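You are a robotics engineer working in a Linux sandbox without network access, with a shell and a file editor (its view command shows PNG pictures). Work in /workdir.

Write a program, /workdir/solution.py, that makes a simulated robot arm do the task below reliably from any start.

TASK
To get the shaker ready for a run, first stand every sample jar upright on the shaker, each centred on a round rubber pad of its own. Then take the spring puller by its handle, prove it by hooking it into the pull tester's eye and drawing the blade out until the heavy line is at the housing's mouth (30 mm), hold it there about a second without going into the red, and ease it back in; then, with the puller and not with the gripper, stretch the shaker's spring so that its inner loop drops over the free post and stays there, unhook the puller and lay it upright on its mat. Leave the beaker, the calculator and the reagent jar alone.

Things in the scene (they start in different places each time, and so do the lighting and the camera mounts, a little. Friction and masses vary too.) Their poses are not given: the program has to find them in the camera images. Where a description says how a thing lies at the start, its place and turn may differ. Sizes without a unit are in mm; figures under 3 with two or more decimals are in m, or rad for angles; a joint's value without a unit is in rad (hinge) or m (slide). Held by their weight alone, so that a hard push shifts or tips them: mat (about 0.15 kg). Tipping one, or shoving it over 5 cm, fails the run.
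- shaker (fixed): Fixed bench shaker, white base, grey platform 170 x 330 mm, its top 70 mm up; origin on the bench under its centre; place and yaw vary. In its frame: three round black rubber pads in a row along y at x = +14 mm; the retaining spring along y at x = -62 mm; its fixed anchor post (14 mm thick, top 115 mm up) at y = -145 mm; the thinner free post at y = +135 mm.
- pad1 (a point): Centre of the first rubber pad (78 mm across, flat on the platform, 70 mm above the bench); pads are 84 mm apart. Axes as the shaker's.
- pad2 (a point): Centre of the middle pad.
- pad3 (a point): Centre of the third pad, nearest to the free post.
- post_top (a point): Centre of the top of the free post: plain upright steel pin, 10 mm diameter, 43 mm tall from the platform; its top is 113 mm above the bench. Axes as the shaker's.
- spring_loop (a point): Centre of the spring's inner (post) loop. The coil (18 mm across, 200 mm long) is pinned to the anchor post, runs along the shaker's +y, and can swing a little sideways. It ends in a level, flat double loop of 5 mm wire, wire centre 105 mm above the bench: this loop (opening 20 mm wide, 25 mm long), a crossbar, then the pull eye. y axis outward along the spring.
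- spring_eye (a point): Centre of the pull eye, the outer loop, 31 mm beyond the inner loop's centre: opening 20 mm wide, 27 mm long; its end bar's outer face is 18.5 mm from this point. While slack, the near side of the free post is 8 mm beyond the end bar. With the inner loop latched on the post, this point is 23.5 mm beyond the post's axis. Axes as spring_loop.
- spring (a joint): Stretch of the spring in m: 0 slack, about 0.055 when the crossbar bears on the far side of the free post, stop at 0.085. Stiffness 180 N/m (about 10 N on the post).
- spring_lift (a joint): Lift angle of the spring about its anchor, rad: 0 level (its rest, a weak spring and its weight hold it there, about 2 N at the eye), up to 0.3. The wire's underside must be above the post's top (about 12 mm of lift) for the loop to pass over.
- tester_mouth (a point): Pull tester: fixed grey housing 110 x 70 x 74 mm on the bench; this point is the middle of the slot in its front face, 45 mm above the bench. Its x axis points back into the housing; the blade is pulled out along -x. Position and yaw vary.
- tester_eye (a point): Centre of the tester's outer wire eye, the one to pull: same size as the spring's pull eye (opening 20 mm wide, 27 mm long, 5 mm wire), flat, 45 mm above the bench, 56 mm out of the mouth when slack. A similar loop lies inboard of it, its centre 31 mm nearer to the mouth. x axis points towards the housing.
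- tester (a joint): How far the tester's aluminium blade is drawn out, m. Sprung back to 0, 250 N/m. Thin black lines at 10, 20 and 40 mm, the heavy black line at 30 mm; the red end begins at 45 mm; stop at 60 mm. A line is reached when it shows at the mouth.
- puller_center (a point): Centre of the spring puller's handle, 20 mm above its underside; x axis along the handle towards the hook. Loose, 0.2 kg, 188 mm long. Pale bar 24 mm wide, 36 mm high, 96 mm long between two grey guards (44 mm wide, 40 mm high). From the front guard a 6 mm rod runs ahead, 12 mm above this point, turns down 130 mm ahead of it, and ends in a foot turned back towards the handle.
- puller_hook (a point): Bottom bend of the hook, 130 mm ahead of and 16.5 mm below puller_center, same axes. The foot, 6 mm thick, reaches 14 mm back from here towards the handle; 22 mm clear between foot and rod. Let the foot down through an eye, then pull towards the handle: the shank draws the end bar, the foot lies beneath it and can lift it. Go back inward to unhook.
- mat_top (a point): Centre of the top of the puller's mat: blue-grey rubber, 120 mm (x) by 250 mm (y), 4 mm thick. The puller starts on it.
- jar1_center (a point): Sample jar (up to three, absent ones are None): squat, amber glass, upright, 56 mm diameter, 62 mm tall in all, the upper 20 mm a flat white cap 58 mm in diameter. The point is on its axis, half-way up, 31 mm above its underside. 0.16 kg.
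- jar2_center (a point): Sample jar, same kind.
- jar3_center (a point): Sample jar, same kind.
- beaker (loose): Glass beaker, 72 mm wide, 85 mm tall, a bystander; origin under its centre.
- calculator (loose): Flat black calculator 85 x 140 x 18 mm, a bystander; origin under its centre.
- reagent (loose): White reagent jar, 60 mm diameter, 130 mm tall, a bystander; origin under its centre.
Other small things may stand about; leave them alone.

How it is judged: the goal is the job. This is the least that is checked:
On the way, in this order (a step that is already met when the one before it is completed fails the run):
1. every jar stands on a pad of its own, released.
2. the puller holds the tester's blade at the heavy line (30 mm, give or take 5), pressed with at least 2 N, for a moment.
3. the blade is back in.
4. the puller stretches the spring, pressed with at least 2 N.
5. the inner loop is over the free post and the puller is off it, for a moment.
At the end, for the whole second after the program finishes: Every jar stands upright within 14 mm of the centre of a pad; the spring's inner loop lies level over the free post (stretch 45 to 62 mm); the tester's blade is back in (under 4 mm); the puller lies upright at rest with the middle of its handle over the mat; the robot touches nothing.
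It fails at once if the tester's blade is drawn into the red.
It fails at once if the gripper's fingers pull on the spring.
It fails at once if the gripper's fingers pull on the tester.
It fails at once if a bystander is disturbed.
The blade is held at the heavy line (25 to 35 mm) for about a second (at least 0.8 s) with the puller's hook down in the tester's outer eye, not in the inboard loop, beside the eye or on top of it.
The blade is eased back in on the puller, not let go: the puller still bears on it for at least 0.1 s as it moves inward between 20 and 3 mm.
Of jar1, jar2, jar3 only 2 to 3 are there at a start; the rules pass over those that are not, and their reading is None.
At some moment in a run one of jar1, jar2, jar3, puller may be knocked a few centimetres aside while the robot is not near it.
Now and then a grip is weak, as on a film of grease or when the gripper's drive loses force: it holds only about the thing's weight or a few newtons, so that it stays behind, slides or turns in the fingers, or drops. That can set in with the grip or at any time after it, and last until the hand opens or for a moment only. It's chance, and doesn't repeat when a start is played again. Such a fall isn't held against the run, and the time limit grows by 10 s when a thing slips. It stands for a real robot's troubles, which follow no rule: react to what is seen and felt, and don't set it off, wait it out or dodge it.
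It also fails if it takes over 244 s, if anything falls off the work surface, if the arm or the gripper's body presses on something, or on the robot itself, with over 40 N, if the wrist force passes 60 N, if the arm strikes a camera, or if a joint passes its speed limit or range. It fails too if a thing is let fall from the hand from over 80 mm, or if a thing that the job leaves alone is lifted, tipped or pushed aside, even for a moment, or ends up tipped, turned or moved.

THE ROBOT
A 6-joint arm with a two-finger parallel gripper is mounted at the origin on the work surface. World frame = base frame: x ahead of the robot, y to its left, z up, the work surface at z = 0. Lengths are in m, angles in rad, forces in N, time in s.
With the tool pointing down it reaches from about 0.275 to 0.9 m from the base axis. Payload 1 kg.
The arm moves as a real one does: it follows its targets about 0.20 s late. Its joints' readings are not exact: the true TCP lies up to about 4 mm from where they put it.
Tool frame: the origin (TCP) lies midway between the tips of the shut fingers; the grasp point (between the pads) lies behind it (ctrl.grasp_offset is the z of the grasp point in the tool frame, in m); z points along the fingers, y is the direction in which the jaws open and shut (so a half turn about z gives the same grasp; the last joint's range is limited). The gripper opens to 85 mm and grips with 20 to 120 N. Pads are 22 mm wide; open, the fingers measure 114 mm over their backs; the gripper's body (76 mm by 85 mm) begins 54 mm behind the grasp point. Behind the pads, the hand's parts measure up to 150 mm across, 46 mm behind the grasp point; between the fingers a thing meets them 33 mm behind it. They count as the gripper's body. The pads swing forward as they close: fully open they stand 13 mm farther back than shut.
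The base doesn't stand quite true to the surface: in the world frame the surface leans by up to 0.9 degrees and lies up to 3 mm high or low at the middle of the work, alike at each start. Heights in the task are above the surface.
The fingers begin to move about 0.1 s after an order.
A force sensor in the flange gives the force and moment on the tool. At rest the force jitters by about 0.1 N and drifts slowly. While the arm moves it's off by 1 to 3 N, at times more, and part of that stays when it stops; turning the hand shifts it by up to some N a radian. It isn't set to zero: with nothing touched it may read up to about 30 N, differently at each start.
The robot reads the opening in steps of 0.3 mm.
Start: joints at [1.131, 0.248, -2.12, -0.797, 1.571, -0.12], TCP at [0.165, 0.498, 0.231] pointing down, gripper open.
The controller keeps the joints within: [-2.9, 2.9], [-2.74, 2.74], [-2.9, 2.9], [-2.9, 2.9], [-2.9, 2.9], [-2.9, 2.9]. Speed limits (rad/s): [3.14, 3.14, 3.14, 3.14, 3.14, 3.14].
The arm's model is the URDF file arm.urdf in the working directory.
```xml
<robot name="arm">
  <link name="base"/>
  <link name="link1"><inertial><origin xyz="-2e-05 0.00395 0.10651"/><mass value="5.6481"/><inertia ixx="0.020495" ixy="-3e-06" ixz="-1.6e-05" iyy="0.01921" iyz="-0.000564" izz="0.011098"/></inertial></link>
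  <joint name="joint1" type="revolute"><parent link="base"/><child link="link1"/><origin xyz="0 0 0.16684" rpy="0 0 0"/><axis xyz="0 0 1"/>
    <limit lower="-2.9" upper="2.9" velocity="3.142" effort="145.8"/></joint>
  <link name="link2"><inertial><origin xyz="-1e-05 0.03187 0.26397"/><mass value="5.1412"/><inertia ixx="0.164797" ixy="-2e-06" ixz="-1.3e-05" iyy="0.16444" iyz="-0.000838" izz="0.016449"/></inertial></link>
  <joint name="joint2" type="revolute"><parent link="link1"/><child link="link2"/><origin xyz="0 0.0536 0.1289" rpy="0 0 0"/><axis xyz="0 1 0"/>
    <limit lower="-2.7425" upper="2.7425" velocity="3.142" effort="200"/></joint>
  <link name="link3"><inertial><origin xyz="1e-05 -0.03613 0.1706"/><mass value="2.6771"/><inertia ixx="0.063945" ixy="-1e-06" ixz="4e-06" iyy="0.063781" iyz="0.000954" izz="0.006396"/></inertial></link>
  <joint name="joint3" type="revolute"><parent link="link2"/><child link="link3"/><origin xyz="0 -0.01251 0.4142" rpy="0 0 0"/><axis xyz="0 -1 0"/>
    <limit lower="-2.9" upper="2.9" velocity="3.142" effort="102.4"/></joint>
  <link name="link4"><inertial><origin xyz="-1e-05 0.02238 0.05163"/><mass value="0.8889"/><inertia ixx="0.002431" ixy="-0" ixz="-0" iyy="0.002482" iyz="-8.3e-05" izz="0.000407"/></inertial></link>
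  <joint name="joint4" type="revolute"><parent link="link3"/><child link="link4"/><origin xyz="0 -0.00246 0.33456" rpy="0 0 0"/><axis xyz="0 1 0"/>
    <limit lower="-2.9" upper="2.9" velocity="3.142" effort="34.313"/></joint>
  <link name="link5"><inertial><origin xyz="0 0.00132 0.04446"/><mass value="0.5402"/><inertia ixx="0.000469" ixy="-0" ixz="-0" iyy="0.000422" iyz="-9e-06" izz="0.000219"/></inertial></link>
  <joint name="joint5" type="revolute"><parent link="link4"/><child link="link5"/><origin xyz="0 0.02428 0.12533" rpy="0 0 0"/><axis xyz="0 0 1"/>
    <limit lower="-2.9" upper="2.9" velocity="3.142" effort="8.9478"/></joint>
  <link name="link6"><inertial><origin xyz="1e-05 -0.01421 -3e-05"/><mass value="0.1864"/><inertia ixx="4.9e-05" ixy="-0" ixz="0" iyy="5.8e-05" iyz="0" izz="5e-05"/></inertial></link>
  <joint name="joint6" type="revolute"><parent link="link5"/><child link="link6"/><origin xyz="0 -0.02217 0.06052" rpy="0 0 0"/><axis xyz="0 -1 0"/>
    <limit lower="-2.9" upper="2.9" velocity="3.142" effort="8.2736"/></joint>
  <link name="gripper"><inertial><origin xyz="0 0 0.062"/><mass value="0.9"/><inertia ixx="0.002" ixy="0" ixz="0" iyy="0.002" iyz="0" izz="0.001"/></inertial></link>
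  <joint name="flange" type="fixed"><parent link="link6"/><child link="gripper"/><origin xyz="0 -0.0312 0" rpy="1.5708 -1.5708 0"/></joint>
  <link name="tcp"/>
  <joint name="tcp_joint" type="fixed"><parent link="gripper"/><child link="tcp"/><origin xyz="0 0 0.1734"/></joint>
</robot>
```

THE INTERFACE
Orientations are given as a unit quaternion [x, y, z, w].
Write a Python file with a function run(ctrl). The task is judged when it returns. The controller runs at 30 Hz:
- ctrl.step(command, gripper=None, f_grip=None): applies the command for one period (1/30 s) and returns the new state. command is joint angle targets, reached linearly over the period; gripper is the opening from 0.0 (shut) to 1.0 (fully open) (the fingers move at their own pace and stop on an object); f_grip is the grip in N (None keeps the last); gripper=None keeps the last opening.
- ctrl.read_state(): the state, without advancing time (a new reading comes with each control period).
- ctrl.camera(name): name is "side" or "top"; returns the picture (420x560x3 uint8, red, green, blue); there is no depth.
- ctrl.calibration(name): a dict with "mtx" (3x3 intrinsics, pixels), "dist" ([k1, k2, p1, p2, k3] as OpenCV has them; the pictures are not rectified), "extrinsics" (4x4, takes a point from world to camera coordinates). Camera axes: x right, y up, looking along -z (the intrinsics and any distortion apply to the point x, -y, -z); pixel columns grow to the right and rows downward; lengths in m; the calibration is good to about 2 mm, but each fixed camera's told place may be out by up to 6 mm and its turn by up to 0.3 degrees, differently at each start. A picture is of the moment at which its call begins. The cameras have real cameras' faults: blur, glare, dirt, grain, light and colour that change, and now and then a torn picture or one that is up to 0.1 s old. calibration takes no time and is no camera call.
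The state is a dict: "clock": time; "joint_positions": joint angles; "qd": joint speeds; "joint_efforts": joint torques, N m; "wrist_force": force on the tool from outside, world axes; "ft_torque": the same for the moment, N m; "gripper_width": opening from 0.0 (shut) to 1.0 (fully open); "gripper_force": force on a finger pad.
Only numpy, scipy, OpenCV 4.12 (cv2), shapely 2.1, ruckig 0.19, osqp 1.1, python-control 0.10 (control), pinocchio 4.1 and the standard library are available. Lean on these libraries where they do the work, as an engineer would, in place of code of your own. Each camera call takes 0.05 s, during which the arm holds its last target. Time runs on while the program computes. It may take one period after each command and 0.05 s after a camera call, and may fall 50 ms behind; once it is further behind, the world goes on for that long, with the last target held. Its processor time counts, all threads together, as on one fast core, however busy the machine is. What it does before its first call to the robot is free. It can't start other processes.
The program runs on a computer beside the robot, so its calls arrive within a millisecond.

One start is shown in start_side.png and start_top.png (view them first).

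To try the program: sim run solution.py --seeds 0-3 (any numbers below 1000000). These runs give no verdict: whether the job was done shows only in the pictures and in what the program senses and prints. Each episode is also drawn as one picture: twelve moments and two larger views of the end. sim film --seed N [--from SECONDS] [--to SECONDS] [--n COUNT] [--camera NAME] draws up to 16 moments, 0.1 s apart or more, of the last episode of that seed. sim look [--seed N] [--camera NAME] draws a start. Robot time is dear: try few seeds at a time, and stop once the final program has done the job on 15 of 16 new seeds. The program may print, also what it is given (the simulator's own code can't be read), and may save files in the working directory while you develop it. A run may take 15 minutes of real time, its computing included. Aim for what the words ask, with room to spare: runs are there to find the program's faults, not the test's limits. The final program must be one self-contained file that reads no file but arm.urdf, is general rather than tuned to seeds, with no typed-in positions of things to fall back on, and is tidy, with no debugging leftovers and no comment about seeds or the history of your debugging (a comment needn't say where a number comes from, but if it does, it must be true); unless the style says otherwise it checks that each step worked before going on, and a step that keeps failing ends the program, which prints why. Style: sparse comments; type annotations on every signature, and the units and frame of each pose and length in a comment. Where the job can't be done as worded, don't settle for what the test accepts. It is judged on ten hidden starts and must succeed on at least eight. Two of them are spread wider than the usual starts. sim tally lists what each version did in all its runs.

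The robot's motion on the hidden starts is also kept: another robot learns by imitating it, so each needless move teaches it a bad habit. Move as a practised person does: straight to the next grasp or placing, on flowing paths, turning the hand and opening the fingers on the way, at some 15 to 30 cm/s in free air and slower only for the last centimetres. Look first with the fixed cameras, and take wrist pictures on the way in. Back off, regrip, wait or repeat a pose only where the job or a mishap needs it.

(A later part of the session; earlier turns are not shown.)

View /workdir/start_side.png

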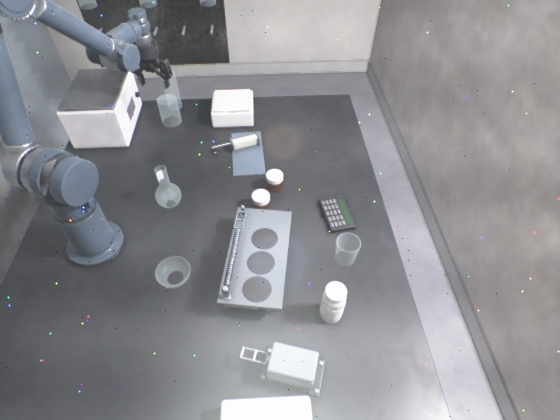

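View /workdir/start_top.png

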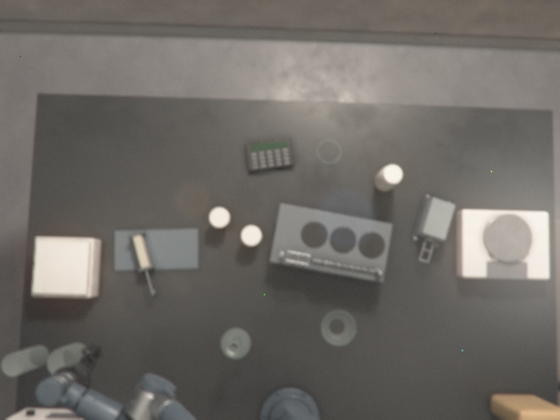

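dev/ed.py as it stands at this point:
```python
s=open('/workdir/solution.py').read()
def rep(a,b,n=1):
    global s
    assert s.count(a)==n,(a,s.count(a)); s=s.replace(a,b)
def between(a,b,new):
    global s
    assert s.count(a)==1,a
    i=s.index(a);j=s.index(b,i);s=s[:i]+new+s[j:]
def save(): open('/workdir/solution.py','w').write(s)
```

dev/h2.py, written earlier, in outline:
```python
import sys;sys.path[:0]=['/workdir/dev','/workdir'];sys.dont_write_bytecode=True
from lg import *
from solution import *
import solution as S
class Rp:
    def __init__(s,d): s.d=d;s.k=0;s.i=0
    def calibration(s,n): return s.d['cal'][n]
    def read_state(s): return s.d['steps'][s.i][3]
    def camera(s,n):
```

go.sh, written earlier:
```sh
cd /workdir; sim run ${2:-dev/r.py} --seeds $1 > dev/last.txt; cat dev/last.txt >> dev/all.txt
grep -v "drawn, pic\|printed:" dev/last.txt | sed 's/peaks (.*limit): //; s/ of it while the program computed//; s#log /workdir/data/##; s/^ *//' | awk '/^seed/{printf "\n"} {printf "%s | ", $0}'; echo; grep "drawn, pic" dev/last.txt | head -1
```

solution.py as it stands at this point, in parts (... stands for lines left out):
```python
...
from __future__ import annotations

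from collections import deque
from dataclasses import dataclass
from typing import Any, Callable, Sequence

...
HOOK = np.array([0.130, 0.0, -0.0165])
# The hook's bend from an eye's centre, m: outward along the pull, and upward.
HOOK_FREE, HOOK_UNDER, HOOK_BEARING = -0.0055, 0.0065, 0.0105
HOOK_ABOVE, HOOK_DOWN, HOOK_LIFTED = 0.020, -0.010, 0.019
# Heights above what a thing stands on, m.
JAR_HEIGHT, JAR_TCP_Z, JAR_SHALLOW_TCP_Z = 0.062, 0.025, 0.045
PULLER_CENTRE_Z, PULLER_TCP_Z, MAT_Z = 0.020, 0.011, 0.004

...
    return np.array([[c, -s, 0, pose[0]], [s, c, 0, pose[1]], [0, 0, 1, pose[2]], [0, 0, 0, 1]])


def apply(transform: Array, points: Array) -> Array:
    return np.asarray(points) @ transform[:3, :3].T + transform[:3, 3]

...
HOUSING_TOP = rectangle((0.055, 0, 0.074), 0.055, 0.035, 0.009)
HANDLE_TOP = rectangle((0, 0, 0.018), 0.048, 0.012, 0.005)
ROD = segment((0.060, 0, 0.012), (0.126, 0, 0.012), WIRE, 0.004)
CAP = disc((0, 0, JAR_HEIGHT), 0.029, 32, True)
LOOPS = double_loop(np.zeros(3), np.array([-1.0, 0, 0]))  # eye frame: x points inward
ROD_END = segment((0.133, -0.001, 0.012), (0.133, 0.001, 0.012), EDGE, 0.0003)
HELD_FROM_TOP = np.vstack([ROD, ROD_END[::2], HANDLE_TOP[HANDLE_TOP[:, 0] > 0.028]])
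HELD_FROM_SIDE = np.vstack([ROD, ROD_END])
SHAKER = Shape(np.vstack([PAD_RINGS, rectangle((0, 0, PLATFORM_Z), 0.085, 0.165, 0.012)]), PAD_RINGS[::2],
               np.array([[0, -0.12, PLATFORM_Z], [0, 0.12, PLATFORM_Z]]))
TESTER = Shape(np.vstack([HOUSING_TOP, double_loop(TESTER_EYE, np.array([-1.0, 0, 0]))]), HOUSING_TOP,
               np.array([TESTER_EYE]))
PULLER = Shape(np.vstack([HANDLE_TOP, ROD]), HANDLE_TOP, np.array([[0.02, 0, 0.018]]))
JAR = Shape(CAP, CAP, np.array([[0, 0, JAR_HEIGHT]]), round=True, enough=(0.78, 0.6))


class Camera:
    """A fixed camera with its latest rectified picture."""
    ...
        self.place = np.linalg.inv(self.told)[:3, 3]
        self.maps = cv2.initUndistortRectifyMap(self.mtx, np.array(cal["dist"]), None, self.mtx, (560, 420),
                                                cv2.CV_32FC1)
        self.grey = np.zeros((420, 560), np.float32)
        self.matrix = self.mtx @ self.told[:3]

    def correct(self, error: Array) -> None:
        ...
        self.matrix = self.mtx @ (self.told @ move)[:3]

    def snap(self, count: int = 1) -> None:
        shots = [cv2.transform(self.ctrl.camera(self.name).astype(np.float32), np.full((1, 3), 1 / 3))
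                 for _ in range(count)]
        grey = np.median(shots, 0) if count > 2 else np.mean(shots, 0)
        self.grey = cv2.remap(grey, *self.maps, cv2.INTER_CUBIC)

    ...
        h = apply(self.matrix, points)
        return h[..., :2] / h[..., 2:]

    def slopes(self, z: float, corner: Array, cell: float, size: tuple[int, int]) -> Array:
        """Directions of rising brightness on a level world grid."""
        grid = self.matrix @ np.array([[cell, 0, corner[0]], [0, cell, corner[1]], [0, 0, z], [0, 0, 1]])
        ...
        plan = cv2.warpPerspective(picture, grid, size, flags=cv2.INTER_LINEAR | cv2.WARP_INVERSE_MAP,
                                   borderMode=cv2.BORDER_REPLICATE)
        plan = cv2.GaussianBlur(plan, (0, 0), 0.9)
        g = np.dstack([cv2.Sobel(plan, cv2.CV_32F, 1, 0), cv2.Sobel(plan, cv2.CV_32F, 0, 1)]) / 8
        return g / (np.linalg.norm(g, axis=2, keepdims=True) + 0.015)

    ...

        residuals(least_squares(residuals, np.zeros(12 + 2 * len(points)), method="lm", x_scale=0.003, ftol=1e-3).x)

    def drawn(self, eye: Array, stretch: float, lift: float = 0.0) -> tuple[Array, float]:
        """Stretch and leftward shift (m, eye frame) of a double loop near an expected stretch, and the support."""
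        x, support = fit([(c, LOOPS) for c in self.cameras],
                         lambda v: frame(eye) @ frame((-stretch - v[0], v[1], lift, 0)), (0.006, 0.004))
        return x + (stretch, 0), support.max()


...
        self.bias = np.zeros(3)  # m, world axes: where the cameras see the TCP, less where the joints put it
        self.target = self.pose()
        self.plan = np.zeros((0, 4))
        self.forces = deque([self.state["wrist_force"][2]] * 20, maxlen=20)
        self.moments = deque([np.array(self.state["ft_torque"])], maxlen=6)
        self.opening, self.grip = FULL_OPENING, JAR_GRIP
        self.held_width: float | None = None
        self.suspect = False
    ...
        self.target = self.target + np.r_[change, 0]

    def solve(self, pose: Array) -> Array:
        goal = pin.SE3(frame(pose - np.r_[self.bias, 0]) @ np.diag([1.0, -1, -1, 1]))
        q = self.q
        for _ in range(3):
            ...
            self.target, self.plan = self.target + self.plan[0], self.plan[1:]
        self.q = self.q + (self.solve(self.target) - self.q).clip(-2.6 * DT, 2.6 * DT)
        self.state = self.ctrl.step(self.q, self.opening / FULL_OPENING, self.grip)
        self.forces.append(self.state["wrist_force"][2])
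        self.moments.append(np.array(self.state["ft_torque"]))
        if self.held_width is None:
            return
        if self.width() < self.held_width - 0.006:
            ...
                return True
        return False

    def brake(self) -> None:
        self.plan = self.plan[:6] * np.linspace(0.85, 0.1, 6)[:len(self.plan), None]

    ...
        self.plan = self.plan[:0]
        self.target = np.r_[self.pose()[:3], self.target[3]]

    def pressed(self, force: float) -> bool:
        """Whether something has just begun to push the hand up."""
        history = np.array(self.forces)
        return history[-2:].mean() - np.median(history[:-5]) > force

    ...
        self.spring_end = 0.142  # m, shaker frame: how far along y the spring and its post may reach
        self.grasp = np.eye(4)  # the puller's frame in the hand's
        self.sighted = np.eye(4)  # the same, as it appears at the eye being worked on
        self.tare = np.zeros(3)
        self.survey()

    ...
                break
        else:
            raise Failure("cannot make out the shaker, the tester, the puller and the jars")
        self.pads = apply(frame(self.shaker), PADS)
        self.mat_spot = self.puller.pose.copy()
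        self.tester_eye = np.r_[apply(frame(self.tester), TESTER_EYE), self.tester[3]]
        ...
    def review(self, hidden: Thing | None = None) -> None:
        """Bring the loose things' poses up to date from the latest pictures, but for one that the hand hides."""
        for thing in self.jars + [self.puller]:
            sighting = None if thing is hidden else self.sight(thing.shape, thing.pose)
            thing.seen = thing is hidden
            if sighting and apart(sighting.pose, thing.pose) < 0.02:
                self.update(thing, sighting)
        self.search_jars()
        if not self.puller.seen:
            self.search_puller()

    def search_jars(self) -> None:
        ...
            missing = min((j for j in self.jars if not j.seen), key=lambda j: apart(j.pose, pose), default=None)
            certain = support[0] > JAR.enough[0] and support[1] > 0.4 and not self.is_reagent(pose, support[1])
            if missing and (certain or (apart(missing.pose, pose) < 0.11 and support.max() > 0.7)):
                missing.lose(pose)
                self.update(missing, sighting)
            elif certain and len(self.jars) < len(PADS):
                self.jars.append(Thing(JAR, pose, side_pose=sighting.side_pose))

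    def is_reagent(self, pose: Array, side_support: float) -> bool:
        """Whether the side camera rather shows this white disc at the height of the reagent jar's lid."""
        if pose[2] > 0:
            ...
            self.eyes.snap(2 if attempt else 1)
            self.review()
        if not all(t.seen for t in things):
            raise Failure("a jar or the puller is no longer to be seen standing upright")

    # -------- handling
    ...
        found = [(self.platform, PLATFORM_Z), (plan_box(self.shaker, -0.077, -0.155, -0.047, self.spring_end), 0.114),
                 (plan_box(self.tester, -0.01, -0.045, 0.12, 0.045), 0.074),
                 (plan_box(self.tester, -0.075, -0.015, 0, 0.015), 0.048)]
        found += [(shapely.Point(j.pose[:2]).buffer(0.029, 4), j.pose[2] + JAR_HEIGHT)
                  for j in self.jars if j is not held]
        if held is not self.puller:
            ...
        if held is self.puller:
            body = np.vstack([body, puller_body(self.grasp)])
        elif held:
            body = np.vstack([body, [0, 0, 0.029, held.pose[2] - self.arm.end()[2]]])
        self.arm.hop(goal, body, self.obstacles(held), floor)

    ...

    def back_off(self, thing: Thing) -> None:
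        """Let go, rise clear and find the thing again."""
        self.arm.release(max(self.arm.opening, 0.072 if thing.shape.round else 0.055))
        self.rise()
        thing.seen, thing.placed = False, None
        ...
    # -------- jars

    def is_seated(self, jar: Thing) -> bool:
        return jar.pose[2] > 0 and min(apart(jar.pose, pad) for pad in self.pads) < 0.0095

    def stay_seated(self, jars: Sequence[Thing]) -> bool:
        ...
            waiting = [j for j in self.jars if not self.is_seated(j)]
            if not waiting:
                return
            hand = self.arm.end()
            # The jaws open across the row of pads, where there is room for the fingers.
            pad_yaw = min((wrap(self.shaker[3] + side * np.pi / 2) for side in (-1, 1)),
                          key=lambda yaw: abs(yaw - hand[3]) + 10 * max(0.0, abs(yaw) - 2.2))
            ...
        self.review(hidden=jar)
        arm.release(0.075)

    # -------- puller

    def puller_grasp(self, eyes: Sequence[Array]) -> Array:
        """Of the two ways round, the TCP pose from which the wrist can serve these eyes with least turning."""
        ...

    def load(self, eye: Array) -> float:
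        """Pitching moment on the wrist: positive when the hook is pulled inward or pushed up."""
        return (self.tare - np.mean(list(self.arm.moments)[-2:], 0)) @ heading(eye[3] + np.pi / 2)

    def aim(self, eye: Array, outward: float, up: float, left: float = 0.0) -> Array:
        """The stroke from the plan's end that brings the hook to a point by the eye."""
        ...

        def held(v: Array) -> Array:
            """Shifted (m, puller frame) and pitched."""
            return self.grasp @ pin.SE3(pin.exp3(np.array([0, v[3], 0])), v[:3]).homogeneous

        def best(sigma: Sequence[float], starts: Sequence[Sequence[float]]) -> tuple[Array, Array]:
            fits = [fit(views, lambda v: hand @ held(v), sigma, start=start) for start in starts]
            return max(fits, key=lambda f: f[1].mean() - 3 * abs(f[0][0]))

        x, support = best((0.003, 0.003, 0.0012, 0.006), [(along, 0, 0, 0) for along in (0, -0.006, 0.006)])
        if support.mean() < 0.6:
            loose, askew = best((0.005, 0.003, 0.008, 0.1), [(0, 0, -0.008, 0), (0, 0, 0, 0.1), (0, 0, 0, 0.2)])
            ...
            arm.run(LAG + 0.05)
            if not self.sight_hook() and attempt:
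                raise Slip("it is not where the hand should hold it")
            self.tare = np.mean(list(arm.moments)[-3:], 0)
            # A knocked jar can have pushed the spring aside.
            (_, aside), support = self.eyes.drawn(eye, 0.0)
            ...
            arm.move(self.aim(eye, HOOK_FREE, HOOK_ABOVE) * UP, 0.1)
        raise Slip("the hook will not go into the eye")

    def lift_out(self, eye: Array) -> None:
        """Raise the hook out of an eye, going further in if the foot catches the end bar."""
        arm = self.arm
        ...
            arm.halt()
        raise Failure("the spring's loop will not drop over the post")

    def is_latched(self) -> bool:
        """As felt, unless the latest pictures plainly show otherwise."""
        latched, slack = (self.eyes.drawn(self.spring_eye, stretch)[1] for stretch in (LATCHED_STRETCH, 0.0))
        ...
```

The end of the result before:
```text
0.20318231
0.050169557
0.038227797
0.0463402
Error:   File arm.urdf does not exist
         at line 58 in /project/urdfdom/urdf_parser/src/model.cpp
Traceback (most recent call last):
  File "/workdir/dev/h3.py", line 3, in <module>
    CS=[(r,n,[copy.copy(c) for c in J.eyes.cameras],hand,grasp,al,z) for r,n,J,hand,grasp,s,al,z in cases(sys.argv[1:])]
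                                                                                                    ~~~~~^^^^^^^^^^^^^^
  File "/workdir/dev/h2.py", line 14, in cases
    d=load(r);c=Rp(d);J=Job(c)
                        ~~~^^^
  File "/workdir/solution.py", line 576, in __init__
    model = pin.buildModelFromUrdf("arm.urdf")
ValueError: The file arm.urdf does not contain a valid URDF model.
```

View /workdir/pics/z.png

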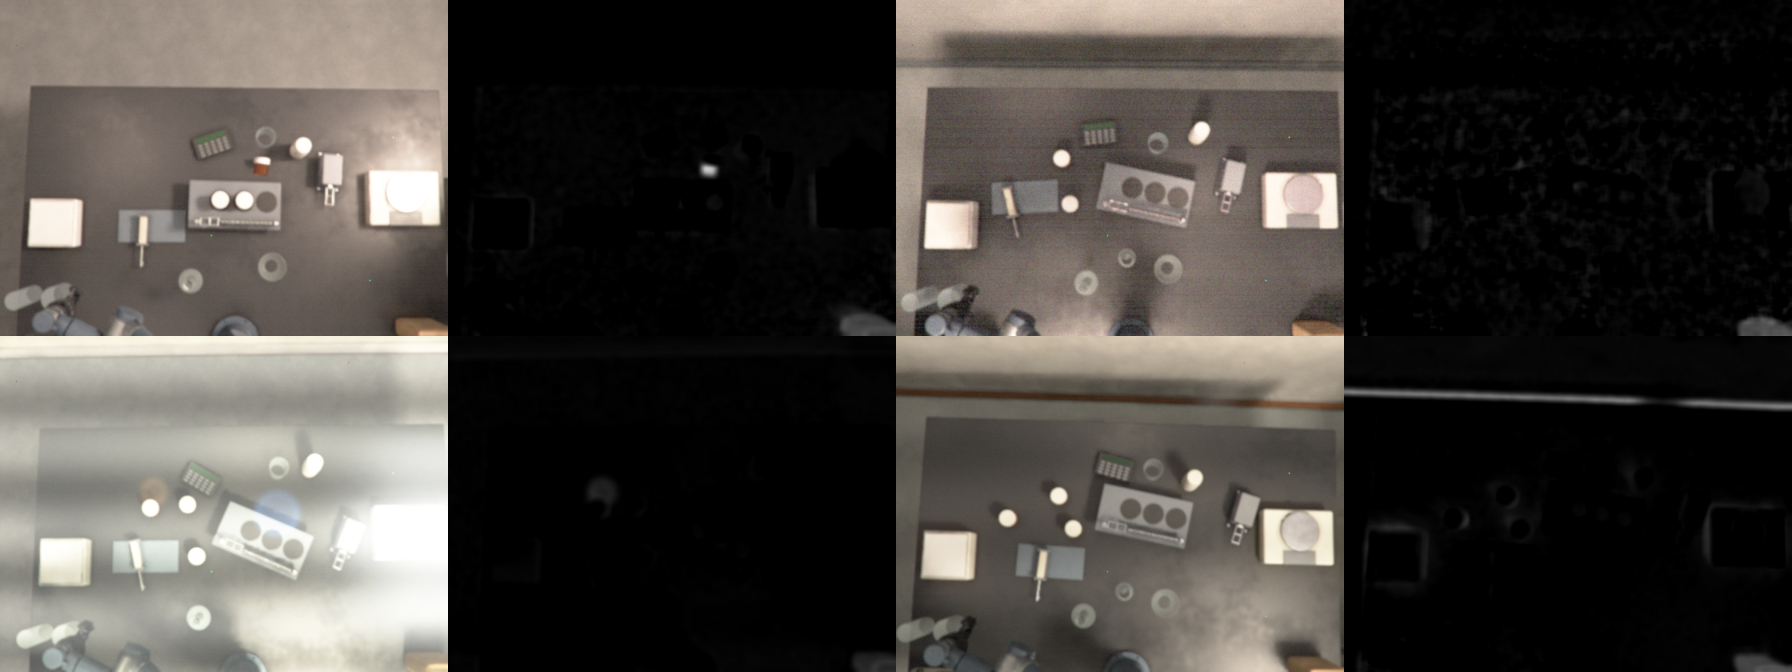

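```bash
cd /workdir; python3 dev/h3.py 23126801 23138139 23120193 23120950 23182562 23185038 23195878 22988930 22968919 23411837 23435720 23429254 23464162 23470500 23476432 23490545 23525861 23510744 23528901 23541499
```

```text
[0, 5, 1, 1, 0, -5, -3, -6, 0, -3, 11, 2, -3, -5, 3, -5, -5, -8, -1, -3]
[-4, 2, -2, -2, -4, -3, -5, -1, -1, -1, 2, 0, -2, -7, -5, -2, -3, -10, -2]
 cur 0.003 0.0012 3 tester   0.2 sd1.3 max3.8 | z   1.3 sd1.8 max4.5 | spring   0.2 sd2.7 max10.7 1 | z   0.2 sd1.9 max4.9
 cur 0.005 0.0012 2 tester  -0.1 sd0.9 max1.7 | z   1.3 sd1.8 max4.6 | spring  -0.1 sd2.8 max10.8 2 | z   0.2 sd1.9 max4.9
 cur 0.005 0.003 2 tester   0.1 sd1.0 max1.9 | z   1.9 sd2.6 max6.4 | spring  -0.1 sd3.1 max11.2 2 | z   0.7 sd2.7 max6.9
 cur 0.005 0.003 5 tester   0.1 sd1.0 max1.9 | z   1.9 sd2.6 max6.4 | spring  -0.1 sd2.7 max11.2 1 | z   0.5 sd2.4 max6.9
[ 4.4  0.9  0.9  4.7  0.9  1.9  1.9  2.9  4.8  0.   3.8  0.3 -1.   3.3  3.4  1.9 -0.6 -0.6 -6.4  3.7]
   w 0.003 0.0012 3 tester   0.7 sd1.3 max3.4 | z   1.2 sd1.8 max4.7 | spring   0.5 sd2.7 max10.7 2 | z   0.3 sd1.9 max5.0
   w 0.005 0.0012 2 tester   0.6 sd1.0 max2.1 | z   1.2 sd1.8 max4.7 | spring   0.2 sd2.6 max10.2 2 | z   0.1 sd1.9 max5.1
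   w 0.005 0.003 2 tester   0.5 sd1.1 max2.6 | z   1.8 sd2.6 max6.5 | spring   0.5 sd3.2 max11.3 3 | z   0.0 sd2.9 max6.5
   w 0.005 0.003 5 tester   0.5 sd1.1 max2.6 | z   1.8 sd2.6 max6.5 | spring   0.6 sd2.8 max8.8 3 | z   0.0 sd3.0 max6.5
  ww 0.003 0.0012 3 tester   0.8 sd1.0 max2.3 | z   1.3 sd1.8 max4.7 | spring   1.3 sd2.2 max10.5 1 | z   0.4 sd2.0 max5.1
  ww 0.005 0.0012 2 tester   0.8 sd0.9 max2.3 | z   1.3 sd1.8 max4.7 | spring   1.3 sd1.8 max4.7 2 | z   0.3 sd2.1 max6.4
  ww 0.005 0.003 2 tester   0.7 sd1.0 max2.6 | z   1.8 sd2.6 max6.5 | spring   1.4 sd1.1 max4.0 1 | z   0.9 sd3.0 max8.1
  ww 0.005 0.003 5 tester   0.7 sd1.0 max2.6 | z   1.8 sd2.6 max6.5 | spring   1.5 sd1.1 max4.0 1 | z   0.9 sd3.0 max8.1
```

```bash
cd /workdir; python3 - <<'E'
import sys;sys.path.insert(0,'dev');sys.dont_write_bytecode=True
from ed import *
# --- hook sighting and feel
between("HELD_FROM_TOP = ","SHAKER = Shape",'''GUARD_TOP = segment((0.051, -0.021, 0.020), (0.051, 0.021, 0.020), WIRE, 0.0035)
HELD_FROM_SIDE = np.vstack([ROD, ROD_END, GUARD_TOP[np.abs(GUARD_TOP[:, 1]) > 0.014]])
HELD_FROM_TOP = np.vstack([HELD_FROM_SIDE, HANDLE_TOP[HANDLE_TOP[:, 0] > 0.028]])
LYING_CAP = rectangle((0.021, 0, JAR_RADIUS), 0.010, JAR_RADIUS, 0.004)  # origin under the middle, x towards the cap
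''')
rep("JAR_HEIGHT, JAR_TCP_Z,","JAR_HEIGHT, JAR_RADIUS = 0.062, 0.029\nJAR_TCP_Z,")
rep("JAR_SHALLOW_TCP_Z = 0.062, 0.025, 0.045","JAR_SHALLOW_TCP_Z, JAR_LYING_TCP_Z = 0.025, 0.045, 0.018")
rep("CAP = disc((0, 0, JAR_HEIGHT), 0.029,","CAP = disc((0, 0, JAR_HEIGHT), JAR_RADIUS,")
rep("enough=(0.78, 0.6))\n","enough=(0.78, 0.6))\nLYING_JAR = Shape(LYING_CAP, LYING_CAP, np.array([[-0.010, 0, JAR_RADIUS]]))\n")
rep("HOOK_ABOVE, HOOK_DOWN, HOOK_LIFTED = 0.020, -0.010, 0.019","HOOK_ABOVE, HOOK_DOWN, HOOK_LIFTED = 0.019, -0.0125, 0.019")
rep("- 3 * abs(f[0][0]))","- 2.5 * abs(f[0][0]))")
rep("x, support = best((0.003, 0.003, 0.0012, 0.006), [(along, 0, 0, 0) for along in (0, -0.006, 0.006)])","x, support = best((0.005, 0.004, 0.0016, 0.008), [(along, 0, 0, 0) for along in np.linspace(-0.011, 0.011, 5)])")
rep("""        self.forces = deque([self.state["wrist_force"][2]] * 20, maxlen=20)
        self.moments = deque([np.array(self.state["ft_torque"])], maxlen=6)
""","""        self.wrenches = deque([np.r_[self.state["wrist_force"], self.state["ft_torque"]]] * 20, maxlen=20)
        self.tilt = 0.0  # of the hand about the line of its jaws
""")
rep("""        self.forces.append(self.state["wrist_force"][2])
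        self.moments.append(np.array(self.state["ft_torque"]))
""","""        self.wrenches.append(np.r_[self.state["wrist_force"], self.state["ft_torque"]])
""")
rep('''    def pressed(self, force''','''    def wrench(self, count: int) -> Array:
        """Mean of the latest readings of force and moment, world axes."""
        return np.array(self.wrenches)[-count:].mean(0)

    def pressed(self, force''')
rep("history = np.array(self.forces)","history = np.array(self.wrenches)[:, 2]")
rep("self.tare = np.zeros(3)","self.tare = np.zeros(6)")
rep("self.tare = np.mean(list(arm.moments)[-3:], 0)","self.tare = arm.wrench(5)")
rep('''        return (self.tare - np.mean(list(self.arm.moments)[-2:], 0)) @ heading(eye[3] + np.pi / 2)
''','''        return (self.tare - self.arm.wrench(2))[3:] @ heading(eye[3] + np.pi / 2)

    def tension(self, eye: Array) -> float:
        """The inward pull on the hook, from both the force and the moment."""
        force = (self.arm.wrench(2) - self.tare)[:3]
        return (force @ heading(eye[3]) + (self.load(eye) - HOOK[0] * force[2]) / PULL_LEVER) / 2
''')
between("    def lift_out(","    def is_latched(",'''    def draw_to(self, eye: Array, outward: float, speed: float, overlap: float = 0.0) -> None:
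        inward = heading(eye[3])
        self.arm.move(self.aim(eye, outward, 0) @ inward * inward, speed, overlap)

    def lift_out(self, eye: Array) -> None:
        """Raise the hook out of an eye, going further in if the foot catches the end bar."""
        arm = self.arm
        for _ in range(5):
            low, sideways = arm.end()[2], len(arm.plan)
            arm.move(0.026 * UP, 0.045, overlap=0.1)
            rising = len(arm.plan) - sideways
            arm.run(until=lambda: len(arm.plan) <= rising - 3)
            arm.run(LAG, lambda: self.load(eye) < -0.19 or arm.pose()[2] > low + 0.013)
            if self.load(eye) >= -0.19:
                return
            print("the foot caught on the way out")
            arm.halt()
            arm.move((low - 0.001 - arm.end()[2]) * UP, 0.05)
            arm.move(0.005 * heading(eye[3]), 0.03)
        raise Failure("cannot unhook the puller")

    def let_back(self, eye: Array) -> None:
        """After a mishap: give way until the pull is gone, then unhook."""
        arm, inward = self.arm, heading(eye[3])
        arm.halt()
        arm.run(LAG)
        if self.hook()[2] > eye[2] - 0.004 and self.outward(eye) < 0 and self.load(eye) > -0.12:
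            arm.move(self.aim(eye, 0, HOOK_ABOVE) * UP, 0.06)
            return
        if self.tension(eye) > 0.8:
            self.draw_to(eye, HOOK_FREE, 0.03)
            arm.run(LAG, lambda: self.tension(eye) < 0.6)
            arm.halt()
        arm.move(self.aim(eye, 0, HOOK_DOWN) * UP, 0.04)
        arm.move(min(self.aim(eye, HOOK_FREE, 0) @ inward, HOOK_BEARING - HOOK_FREE + 0.002) * inward, 0.03)
        if arm.run(LAG, lambda: self.tension(eye) < -3.0):
            arm.halt()
            arm.move(-0.004 * inward, 0.03)
        self.lift_out(eye)

    def prove(self) -> None:
        """Draw the tester's blade to the heavy line, hold it, and ease it back."""
        arm, eye = self.arm, self.tester_eye
        inward = heading(eye[3])
        self.draw_to(eye, HOOK_BEARING + HEAVY_LINE * (1 + TESTER_RATE * ARM_GIVE), 0.05)
        onsets = []

        def felt_enough() -> bool:
            if self.tension(eye) > 1.0 and self.outward(eye) > 0:
                onsets.append(self.outward(eye) - self.tension(eye) / TESTER_RATE)
            return len(onsets) > 4 or self.outward(eye) > HOOK_BEARING + 0.02

        arm.run(until=felt_enough)
        if len(onsets) < 3:
            raise Slip("the hook does not draw the blade")
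        bearing = HOOK_BEARING + np.clip(0.7 * (np.median(onsets) - HOOK_BEARING), -0.007, 0.004)
        arm.steer((HOOK_BEARING - bearing) * inward, 0.03)
        for _ in range(4):
            arm.run(LAG)
            felt = self.outward(eye) - bearing
            if self.tension(eye) < 0.6 * felt * TESTER_RATE:
                raise Slip("it slid while drawing the blade")
            self.eyes.snap()
            (seen, _), support = self.eyes.drawn(eye, felt)
            blade = seen if support > 0.55 else felt
            if abs(blade - HEAVY_LINE) < 0.0025:
                break
            arm.move((blade - HEAVY_LINE) * (1 + TESTER_RATE * ARM_GIVE) * inward, 0.03)
        else:
            raise Slip("the blade does not come to the heavy line")
        holding = self.tension(eye)
        if arm.run(1.0, lambda: self.tension(eye) < holding - 2.0):
            raise Slip("it slid while holding the blade")
        bearing = self.outward(eye) - blade
        self.draw_to(eye, bearing + HOOK_FREE - HOOK_BEARING, 0.05)
        if arm.run(until=lambda: self.tension(eye) < 1.0 and self.outward(eye) > bearing + 0.016):
            raise Slip("it slid while easing the blade back")
        self.lift_out(eye)
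        # The hook's sideways offset is the cameras'; half of that along the pull is the handle's in the hand.
        along, left, _ = (np.linalg.inv(self.grasp) @ self.sighted)[:3, 3]
        arm.shift_bias(0.8 * left * np.cross(UP, inward))
        self.grasp = self.grasp @ frame(((along + bearing - HOOK_BEARING) / 2, 0, 0, 0))

    def latch(self) -> None:
        """Lift the spring's end, draw its inner loop over the post, and let it settle there."""
        arm, eye = self.arm, self.spring_eye
        inward, bearing = heading(eye[3]), HOOK_BEARING
        self.spring_end = SPRING_EYE[1] + LATCHED_STRETCH + 0.02
        self.draw_to(eye, HOOK_UNDER, 0.05)
        arm.move(self.aim(eye, 0, HOOK_LIFTED) * UP, 0.07, overlap=0.1)
        if arm.run(until=lambda: self.tension(eye) > 3.0):
            # The foot has met the post, so the hook is further out than it seemed.
            bearing = self.outward(eye) - 0.002
            arm.steer(self.aim(eye, bearing - 0.004, 0) @ inward * inward, 0.05)
        for left in (0.0, 0.0, 0.004, -0.004):
            arm.move(self.aim(eye, 0, HOOK_LIFTED) * UP, 0.07)
            self.draw_to(eye, bearing + CLEAR_STRETCH * (1 + SPRING_RATE * ARM_GIVE), 0.07, overlap=0.1)
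            if arm.run(LAG, lambda: self.tension(eye) < 0.8 * SPRING_RATE * (self.outward(eye) - bearing) - 3.0):
                raise Slip("the hook does not draw the spring")
            felt = self.outward(eye) - bearing
            self.eyes.snap()
            (stretch, aside), support = self.eyes.drawn(eye, felt, self.hook()[2] + 0.0055 - eye[2])
            if support < 0.55:
                stretch, aside = felt, 0.0
            bearing = self.outward(eye) - stretch
            arm.move((stretch - CLEAR_STRETCH) * inward + (left - aside) * np.cross(UP, inward), 0.04)
            arm.steer(self.aim(eye, 0, HOOK_DOWN + 0.003) * UP, 0.05)
            arm.move((CLEAR_STRETCH - LATCHED_STRETCH + 0.02) * inward, 0.035, overlap=0.05)
            arm.run(LAG, lambda: self.tension(eye) < 2.0 or self.outward(eye) - bearing < LATCHED_STRETCH - 0.009)
            if self.tension(eye) < 5.0:
                if self.outward(eye) - bearing > LATCHED_STRETCH + 0.0065:
                    raise Slip("it slid while lowering the spring")
                self.latched = True
                free = self.outward(eye) + HOOK_FREE - HOOK_BEARING
                arm.steer(self.aim(eye, free, 0) @ inward * inward, 0.03)
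                self.lift_out(eye)
                return
            print("the loop did not drop over the post")
            arm.halt()
        raise Failure("the spring's loop will not drop over the post")

''')
rep('''        x, support = fit([(c, LOOPS) for c in self.cameras],
                         lambda v: frame(eye) @ frame((-stretch - v[0], v[1], lift, 0)), (0.006, 0.004))
''','''        fits = [fit([(c, LOOPS) for c in self.cameras], lambda v: frame(eye) @ frame((-stretch - v[0], v[1], lift, 0)),
                    (0.006, 0.004), start=(start, 0)) for start in (0, -0.007, 0.007)]
        x, support = max(fits, key=lambda f: f[1].sum() - 5 * abs(f[0][0]))
''')
# --- lying jars
rep('''        shots = [cv2.transform(self.ctrl.camera(self.name).astype(np.float32), np.full((1, 3), 1 / 3))
                 for _ in range(count)]
''','''        pictures = [self.ctrl.camera(self.name).astype(np.float32) for _ in range(count)]
        shots = [cv2.transform(picture, np.full((1, 3), 1 / 3)) for picture in pictures]
        self.colour = pictures[-1]
''')
rep("        self.grey = np.zeros((420, 560), np.float32)\n","        self.grey, self.colour = np.zeros((420, 560), np.float32), np.zeros((420, 560, 3), np.float32)\n")
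between("    def slopes(","        g = np.dstack",'''    def plan(self, picture: Array, z: float, corner: Array, cell: float, size: tuple[int, int]) -> Array:
        """A rectified picture laid on a level world grid."""
        grid = self.matrix @ np.array([[cell, 0, corner[0]], [0, cell, corner[1]], [0, 0, z], [0, 0, 1]])
        return cv2.warpPerspective(picture, grid, size, flags=cv2.INTER_LINEAR | cv2.WARP_INVERSE_MAP,
                                   borderMode=cv2.BORDER_REPLICATE)

    def amber_spot(self, z: float) -> Array | None:
        """The middle of the reddest patch within the arm's reach, taken to be at height z, if it is amber."""
        cell, corner = 0.004, np.array([0.15, -0.6])
        plan = self.plan(cv2.remap(self.colour, *self.maps, cv2.INTER_LINEAR), z, corner, cell, (190, 300))
        red, green, _ = cv2.split(cv2.GaussianBlur(plan, (0, 0), 2.5))
        redness = (red - green) / (red + green + 20)
        redness -= np.median(redness)
        if redness.max() < 0.07:
            return None
        _, labels, _, middles = cv2.connectedComponentsWithStats((redness > redness.max() / 2).astype(np.uint8))
        return np.r_[corner + cell * middles[labels.flat[redness.argmax()]], z]

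    def slopes(self, z: float, corner: Array, cell: float, size: tuple[int, int]) -> Array:
        """Directions of rising brightness on a level world grid."""
        picture = cv2.GaussianBlur(np.log(self.grey.clip(0) + 20), (0, 0), 0.7)
        plan = cv2.GaussianBlur(self.plan(picture, z, corner, cell, size), (0, 0), 0.9)
''')
rep('''    def drawn(self''','''    def lying_jar(self, z: float) -> Array | None:
        """The pose of a jar on its side on ground at height z; only then does the top camera see much amber."""
        body = self.top.amber_spot(z + JAR_RADIUS)
        if body is None:
            return None
        guesses = [np.r_[body - apply(frame((0, 0, 0, yaw)), LYING_JAR.keys[0]), yaw]
                   for yaw in np.radians(np.arange(0, 360, 20))]
        rough = sorted(guesses, key=lambda g: -self.top.match(LYING_CAP, frame(g), 2)[3].sum())[:5]
        best = max((self.refine(LYING_JAR, g, [self.top]) for g in rough), key=lambda s: s.support[0])
        fits_body = apart(apply(frame(best.pose), LYING_JAR.keys[0]), body) < 0.014
        return best.pose if best.support[0] > 0.5 and fits_body else None

    def drawn(self''')
rep("        goal = pin.SE3(frame(pose - np.r_[self.bias, 0]) @ np.diag([1.0, -1, -1, 1]))","        goal = pin.SE3(frame(pose - np.r_[self.bias, 0]) @ pitched(self.tilt) @ np.diag([1.0, -1, -1, 1]))")
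rep('''def apply(''','''def pitched(angle: float) -> Array:
    return pin.SE3(pin.exp3(np.array([0.0, angle, 0.0])), np.zeros(3)).homogeneous


def apply(''')
rep("return self.grasp @ pin.SE3(pin.exp3(np.array([0, v[3], 0])), v[:3]).homogeneous","return self.grasp @ frame((*v[:3], 0)) @ pitched(v[3])")
rep('''    def brake(self)''','''    def lean(self, tilt: float) -> None:
        """Tilt the hand about the TCP, while the plan plays on."""
        for step in stroke(np.array([0, 0, 0, tilt - self.tilt]), 0.25)[:, 3].repeat(2) / 2:
            self.tilt += step
            self.tick()

    def brake(self)''')
rep('''            sighting = None if thing is hidden else self.sight(thing.shape, thing.pose)
''','''            sighting = None if thing is hidden or thing.shape is LYING_JAR else self.sight(thing.shape, thing.pose)
''')
rep('''        self.search_jars()
''','''        self.search_jars()
        self.search_lying_jar()
''')
rep('''                missing.lose(pose)
                self.update(missing, sighting)
''','''                missing.lose(pose)
                missing.shape = JAR
                self.update(missing, sighting)
''')
rep('''    def is_reagent(''','''    def search_lying_jar(self) -> None:
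        missing = [j for j in self.jars if not j.seen]
        pose = self.eyes.lying_jar(0.0) if missing else None
        if pose is not None and self.ground(pose) > 0:
            pose = self.eyes.lying_jar(PLATFORM_Z)
        if pose is not None:
            jar = min(missing, key=lambda j: apart(j.pose, pose) - (j.shape is LYING_JAR))
            jar.lose(pose)
            jar.shape, jar.seen = LYING_JAR, True

    def is_reagent(''')
rep('"a jar or the puller is no longer to be seen standing upright"','"a jar or the puller cannot be found in a state in which it can be picked up"')
rep("buffer(0.029, 4), j.pose[2] + JAR_HEIGHT)","buffer(JAR_RADIUS if j.shape.round else 0.04, 4), j.pose[2] + JAR_HEIGHT)")
rep("[0, 0, 0.029, held.pose[2]","[0, 0, JAR_RADIUS if held.shape.round else 0.05, held.pose[2]")
rep("0.072 if thing.shape.round else 0.055","0.055 if thing is self.puller else 0.072")
rep("return jar.pose[2] > 0 and min(","return jar.shape is JAR and jar.pose[2] > 0 and min(")
rep('''            hand = self.arm.end()
            # The jaws''','''            fallen = next((j for j in waiting if j.shape is LYING_JAR), None)
            if fallen:
                self.stand_up(fallen)
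                continue
            hand = self.arm.end()
            # The jaws''')
rep("        self.pads = apply(","        self.clear_spots = [jar.pose[:3] for jar in self.jars]\n        self.pads = apply(")
rep('''    # -------- puller
''','''    def standing_place(self, jar: Thing, sign: float) -> Array:
        """TCP pose, where a jar stood at the start, that has room for the hand to lean over away from the base."""
        along = np.arange(-0.05, 0.28, 0.04)
        body = np.c_[sign * along, 0 * along, np.where(along < 0.03, 0.06, 0.075), (0.4 * along - 0.04).clip(-0.02)]
        poses, outward = [], []
        for spot in self.clear_spots + [np.mean(self.clear_spots, 0)]:
            for turn in ((-0.85, 0.85) if sign < 0 else (-0.85, 0.0, 0.85)):
                away = np.arctan2(spot[1], spot[0]) + turn
                poses.append(np.r_[spot[:2], 0.04, wrist_yaw(spot, away + np.pi * (sign < 0))])
                outward.append(abs(turn) + 2 * (turn < 0))
        room = clearance(np.array(poses), body, self.obstacles(jar)).clip(max=0.03)
        return poses[np.argmax(room - 0.004 * np.array(outward) - 0.03 * np.linalg.norm(np.array(poses)[:, :2], axis=1))]

    def stand_up(self, jar: Thing) -> None:
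        """Carry a fallen jar into the clear, lean it well past its tipping point, and let it rock onto its base."""
        arm, pose, lean = self.arm, jar.pose, np.radians(68)
        print("a jar lies on its side")
        options = []
        for quarter in range(4):
            across = quarter % 2 == 0
            tcp = pose[:3] + 0.012 * across * heading(pose[3]) + JAR_LYING_TCP_Z * UP
            grasp = np.r_[tcp, wrist_yaw(tcp, pose[3] + quarter * np.pi / 2)]
            room = min(clearance(grasp[None], hand_body(0.08), self.obstacles(jar))[0], 0.002)
            short = abs(wrap(grasp[3] - pose[3] - quarter * np.pi / 2))
            options.append((room + 0.004 * across + 0.001 * (quarter == 2) - 0.1 * short, quarter, grasp))
        _, quarter, grasp = max(options, key=lambda option: option[0])
        if not self.reach_for(jar, grasp, 0.08):
            return
        if not arm.close(2 * JAR_GRIP, 0.060 if quarter % 2 else 0.057):
            self.back_off(jar)
            return
        # Taken by its ends, it can only be laid in the clear for a better grasp.
        sign = -1.0 if quarter == 0 else 1.0
        place = self.standing_place(jar, sign)
        try:
            self.hop(at_height(place, 0.03 if quarter % 2 else 0.10), jar, 0.135)
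            arm.run()
            if quarter % 2 == 0:
                arm.lean(sign * lean)
                arm.move((0.060 - arm.end()[2]) * UP, 0.1)
            self.touch_down(0.03, 0.015)
        except Slip as slip:
            print(f"jar slipped: {slip}")
            arm.brake()
            if arm.held_width is not None:
                arm.move(UP * min(0.0, self.ground(arm.end()) + 0.08 - arm.end()[2]), 0.1)
                with suppress(Slip):
                    self.touch_down(0.07, 0.022)
        jar.lose(np.r_[arm.pose()[:2], self.ground(arm.pose()), 0])
        arm.release(FULL_OPENING)
        if arm.tilt:
            arm.run(0.4)
            arm.move(0.05 * apply(frame((0, 0, 0, arm.end()[3])) @ pitched(arm.tilt), UP) + 0.02 * UP, 0.12)
            arm.move(0.06 * UP, 0.15, overlap=0.3)
            arm.run()
            arm.lean(0.0)
            arm.tilt = 0.0
        self.back_off(jar)

    # -------- puller
''')
rep("from dataclasses","from contextlib import suppress\nfrom dataclasses")
save()
E
cat > dev/t3.py <<'E'
import sys;sys.path[:0]=['dev','.'];sys.dont_write_bytecode=True
from h2 import *
import time
np.set_printoptions(precision=3)
d=load(23398538);c=Rp(d);J=Job(c);c.k=len(d['pics'])-4;J.eyes.snap(2);t=time.time();p=J.eyes.lying_jar(0);print(p,time.time()-t)
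j=J.jars[0];J.jars=[j];j.pose=p;j.shape=LYING_JAR
for sign in(1,-1):
    pl=J.standing_place(j,sign);a=J.arm;a.tilt=0;q0=a.q
    for s in np.linspace(0,1,60): a.q=a.solve(a.target+(at_height(pl,.05)-a.target)*s)
    print(pl,a.q)
    for s in np.linspace(0,1,30): a.tilt=sign*s*np.radians(68);a.q=a.solve(at_height(pl,.05))
    T=fk(a.q);print(a.q,T[:3,2],T[:3,0],[dd.oMi[i].translation for i in(3,4,5,6)]);a.q=q0
E
python3 dev/t3.py; sh dev/go.sh 11,12,18,19
```

```text
[ 0.636 -0.091  0.    -0.113] 0.012354850769042969
[0.584 0.337 0.04  0.524] [ 0.43   0.865 -1.741 -1.035  1.571 -0.093]
[ 0.453  1.508 -0.091  1.157  1.505 -0.027] [-0.803 -0.464 -0.375] [ 0.324  0.187 -0.927] [array([0.354, 0.218, 0.322]), array([0.656, 0.362, 0.312]), array([0.687, 0.404, 0.196]), array([0.69 , 0.404, 0.131])]
[ 0.567  0.327  0.04  -1.769] [ 0.427  0.84  -1.812 -1.082  1.571  2.195]
[ 0.642  1.309 -0.58   0.755  0.903  2.817] [-0.182 -0.909 -0.375] [-0.074 -0.367  0.927] [array([0.296, 0.272, 0.403]), array([0.552, 0.461, 0.298]), array([0.585, 0.516, 0.188]), array([0.604, 0.513, 0.127])]

seed 11: ran (61.42 s, 0.3 s) | {'wrist_N': 16.79, 'joint_speed': 0.7} | 0.0 survey 3 jars, shaker [ 0.49 -0.08  0.   -0.41] tester [ 0.46 -0.38  0.   -0.41] | jar slipped: the grip weakened | 21.9 reach_for stopped short [  442.1   393.3    24.  -2952.2] | 33.0 reach_for stopped short [  446.2   393.7    24.  -2954.4] | 36.0 take_puller bias [-0.6  2.   0. ] yaw 191 | 40.2 sight_hook True [ 3.1 -2.1  0.2] | 43.2 drawn exp 30.0 -> [27.8 -0.1] 0.86 err 2.3 | 49.4 sight_hook True [-2.1 -0.1  0.8] | 53.7 drawn exp 60.8 -> [58.9  0.3] 0.74 err 2.0 | 60.0 finish jars off [0.3, 2.8, 1.4] puller off 0.8 | done | r23850935.pkl | 
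seed 12: ran (68.49 s, 0.36 s) | {'wrist_N': 15.58, 'joint_speed': 0.61} | 0.0 survey 3 jars, shaker [ 0.49  0.01  0.   -0.02] tester [ 0.56 -0.35  0.   -0.06] | a jar lies on its side | 33.7 back_off | 43.1 take_puller bias [-0.2  1.9  0. ] yaw 178 | 47.3 sight_hook True [-1.6  1.8 -1.8] | 50.3 drawn exp 30.0 -> [28.8 -0. ] 0.90 err 0.2 | 56.5 sight_hook True [-1.9 -0.7 -1.6] | 60.8 drawn exp 60.5 -> [61.6 -0.2] 0.63 err -1.0 | 67.0 finish jars off [2.2, 2.6, 1.9] puller off 0.7 | done | r23853389.pkl | 
seed 18: ran (50.09 s, 0.31 s) | {'wrist_N': 12.67, 'joint_speed': 0.46} | 0.0 survey 3 jars, shaker [ 0.48 -0.07  0.   -0.15] tester [ 0.54 -0.4   0.   -0.02] | jar slipped: the grip weakened | 24.4 take_puller bias [2.5 5.5 0. ] yaw 163 | 28.5 sight_hook True [-6.3 -1.  -0.6] | 31.5 drawn exp 29.8 -> [30.  -0.2] 0.88 err -0.7 | 37.8 sight_hook False [0. 0. 0.] | 42.1 drawn exp 60.5 -> [49.1 -0.5] 0.40 err 11.4 | 48.7 finish jars off [1.3, 0.8, 3.9] puller off 0.8 | done | r23843006.pkl | 
seed 19: ran (39.42 s, 0.32 s) | {'wrist_N': 15.09, 'joint_speed': 0.44} | 0.0 survey 2 jars, shaker [ 0.54  0.11  0.   -0.12] tester [ 0.58 -0.23  0.   -0.  ] | 14.4 take_puller bias [ 3.1 -1.   0. ] yaw 187 | 18.2 sight_hook True [ 1.7  3.9 -4. ] | 21.1 drawn exp 30.1 -> [29.4  0. ] 0.84 err -0.9 | 27.4 sight_hook True [ 0.6 -0.7 -0.5] | 31.7 drawn exp 60.2 -> [63.2 -0.5] 0.59 err -3.1 | 38.0 finish jars off [1.6, 3.7] puller off 0.9 | done | r23826687.pkl | 4 run | 
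seed 11 drawn, picture: /workdir/pics/film_60_11.png
```

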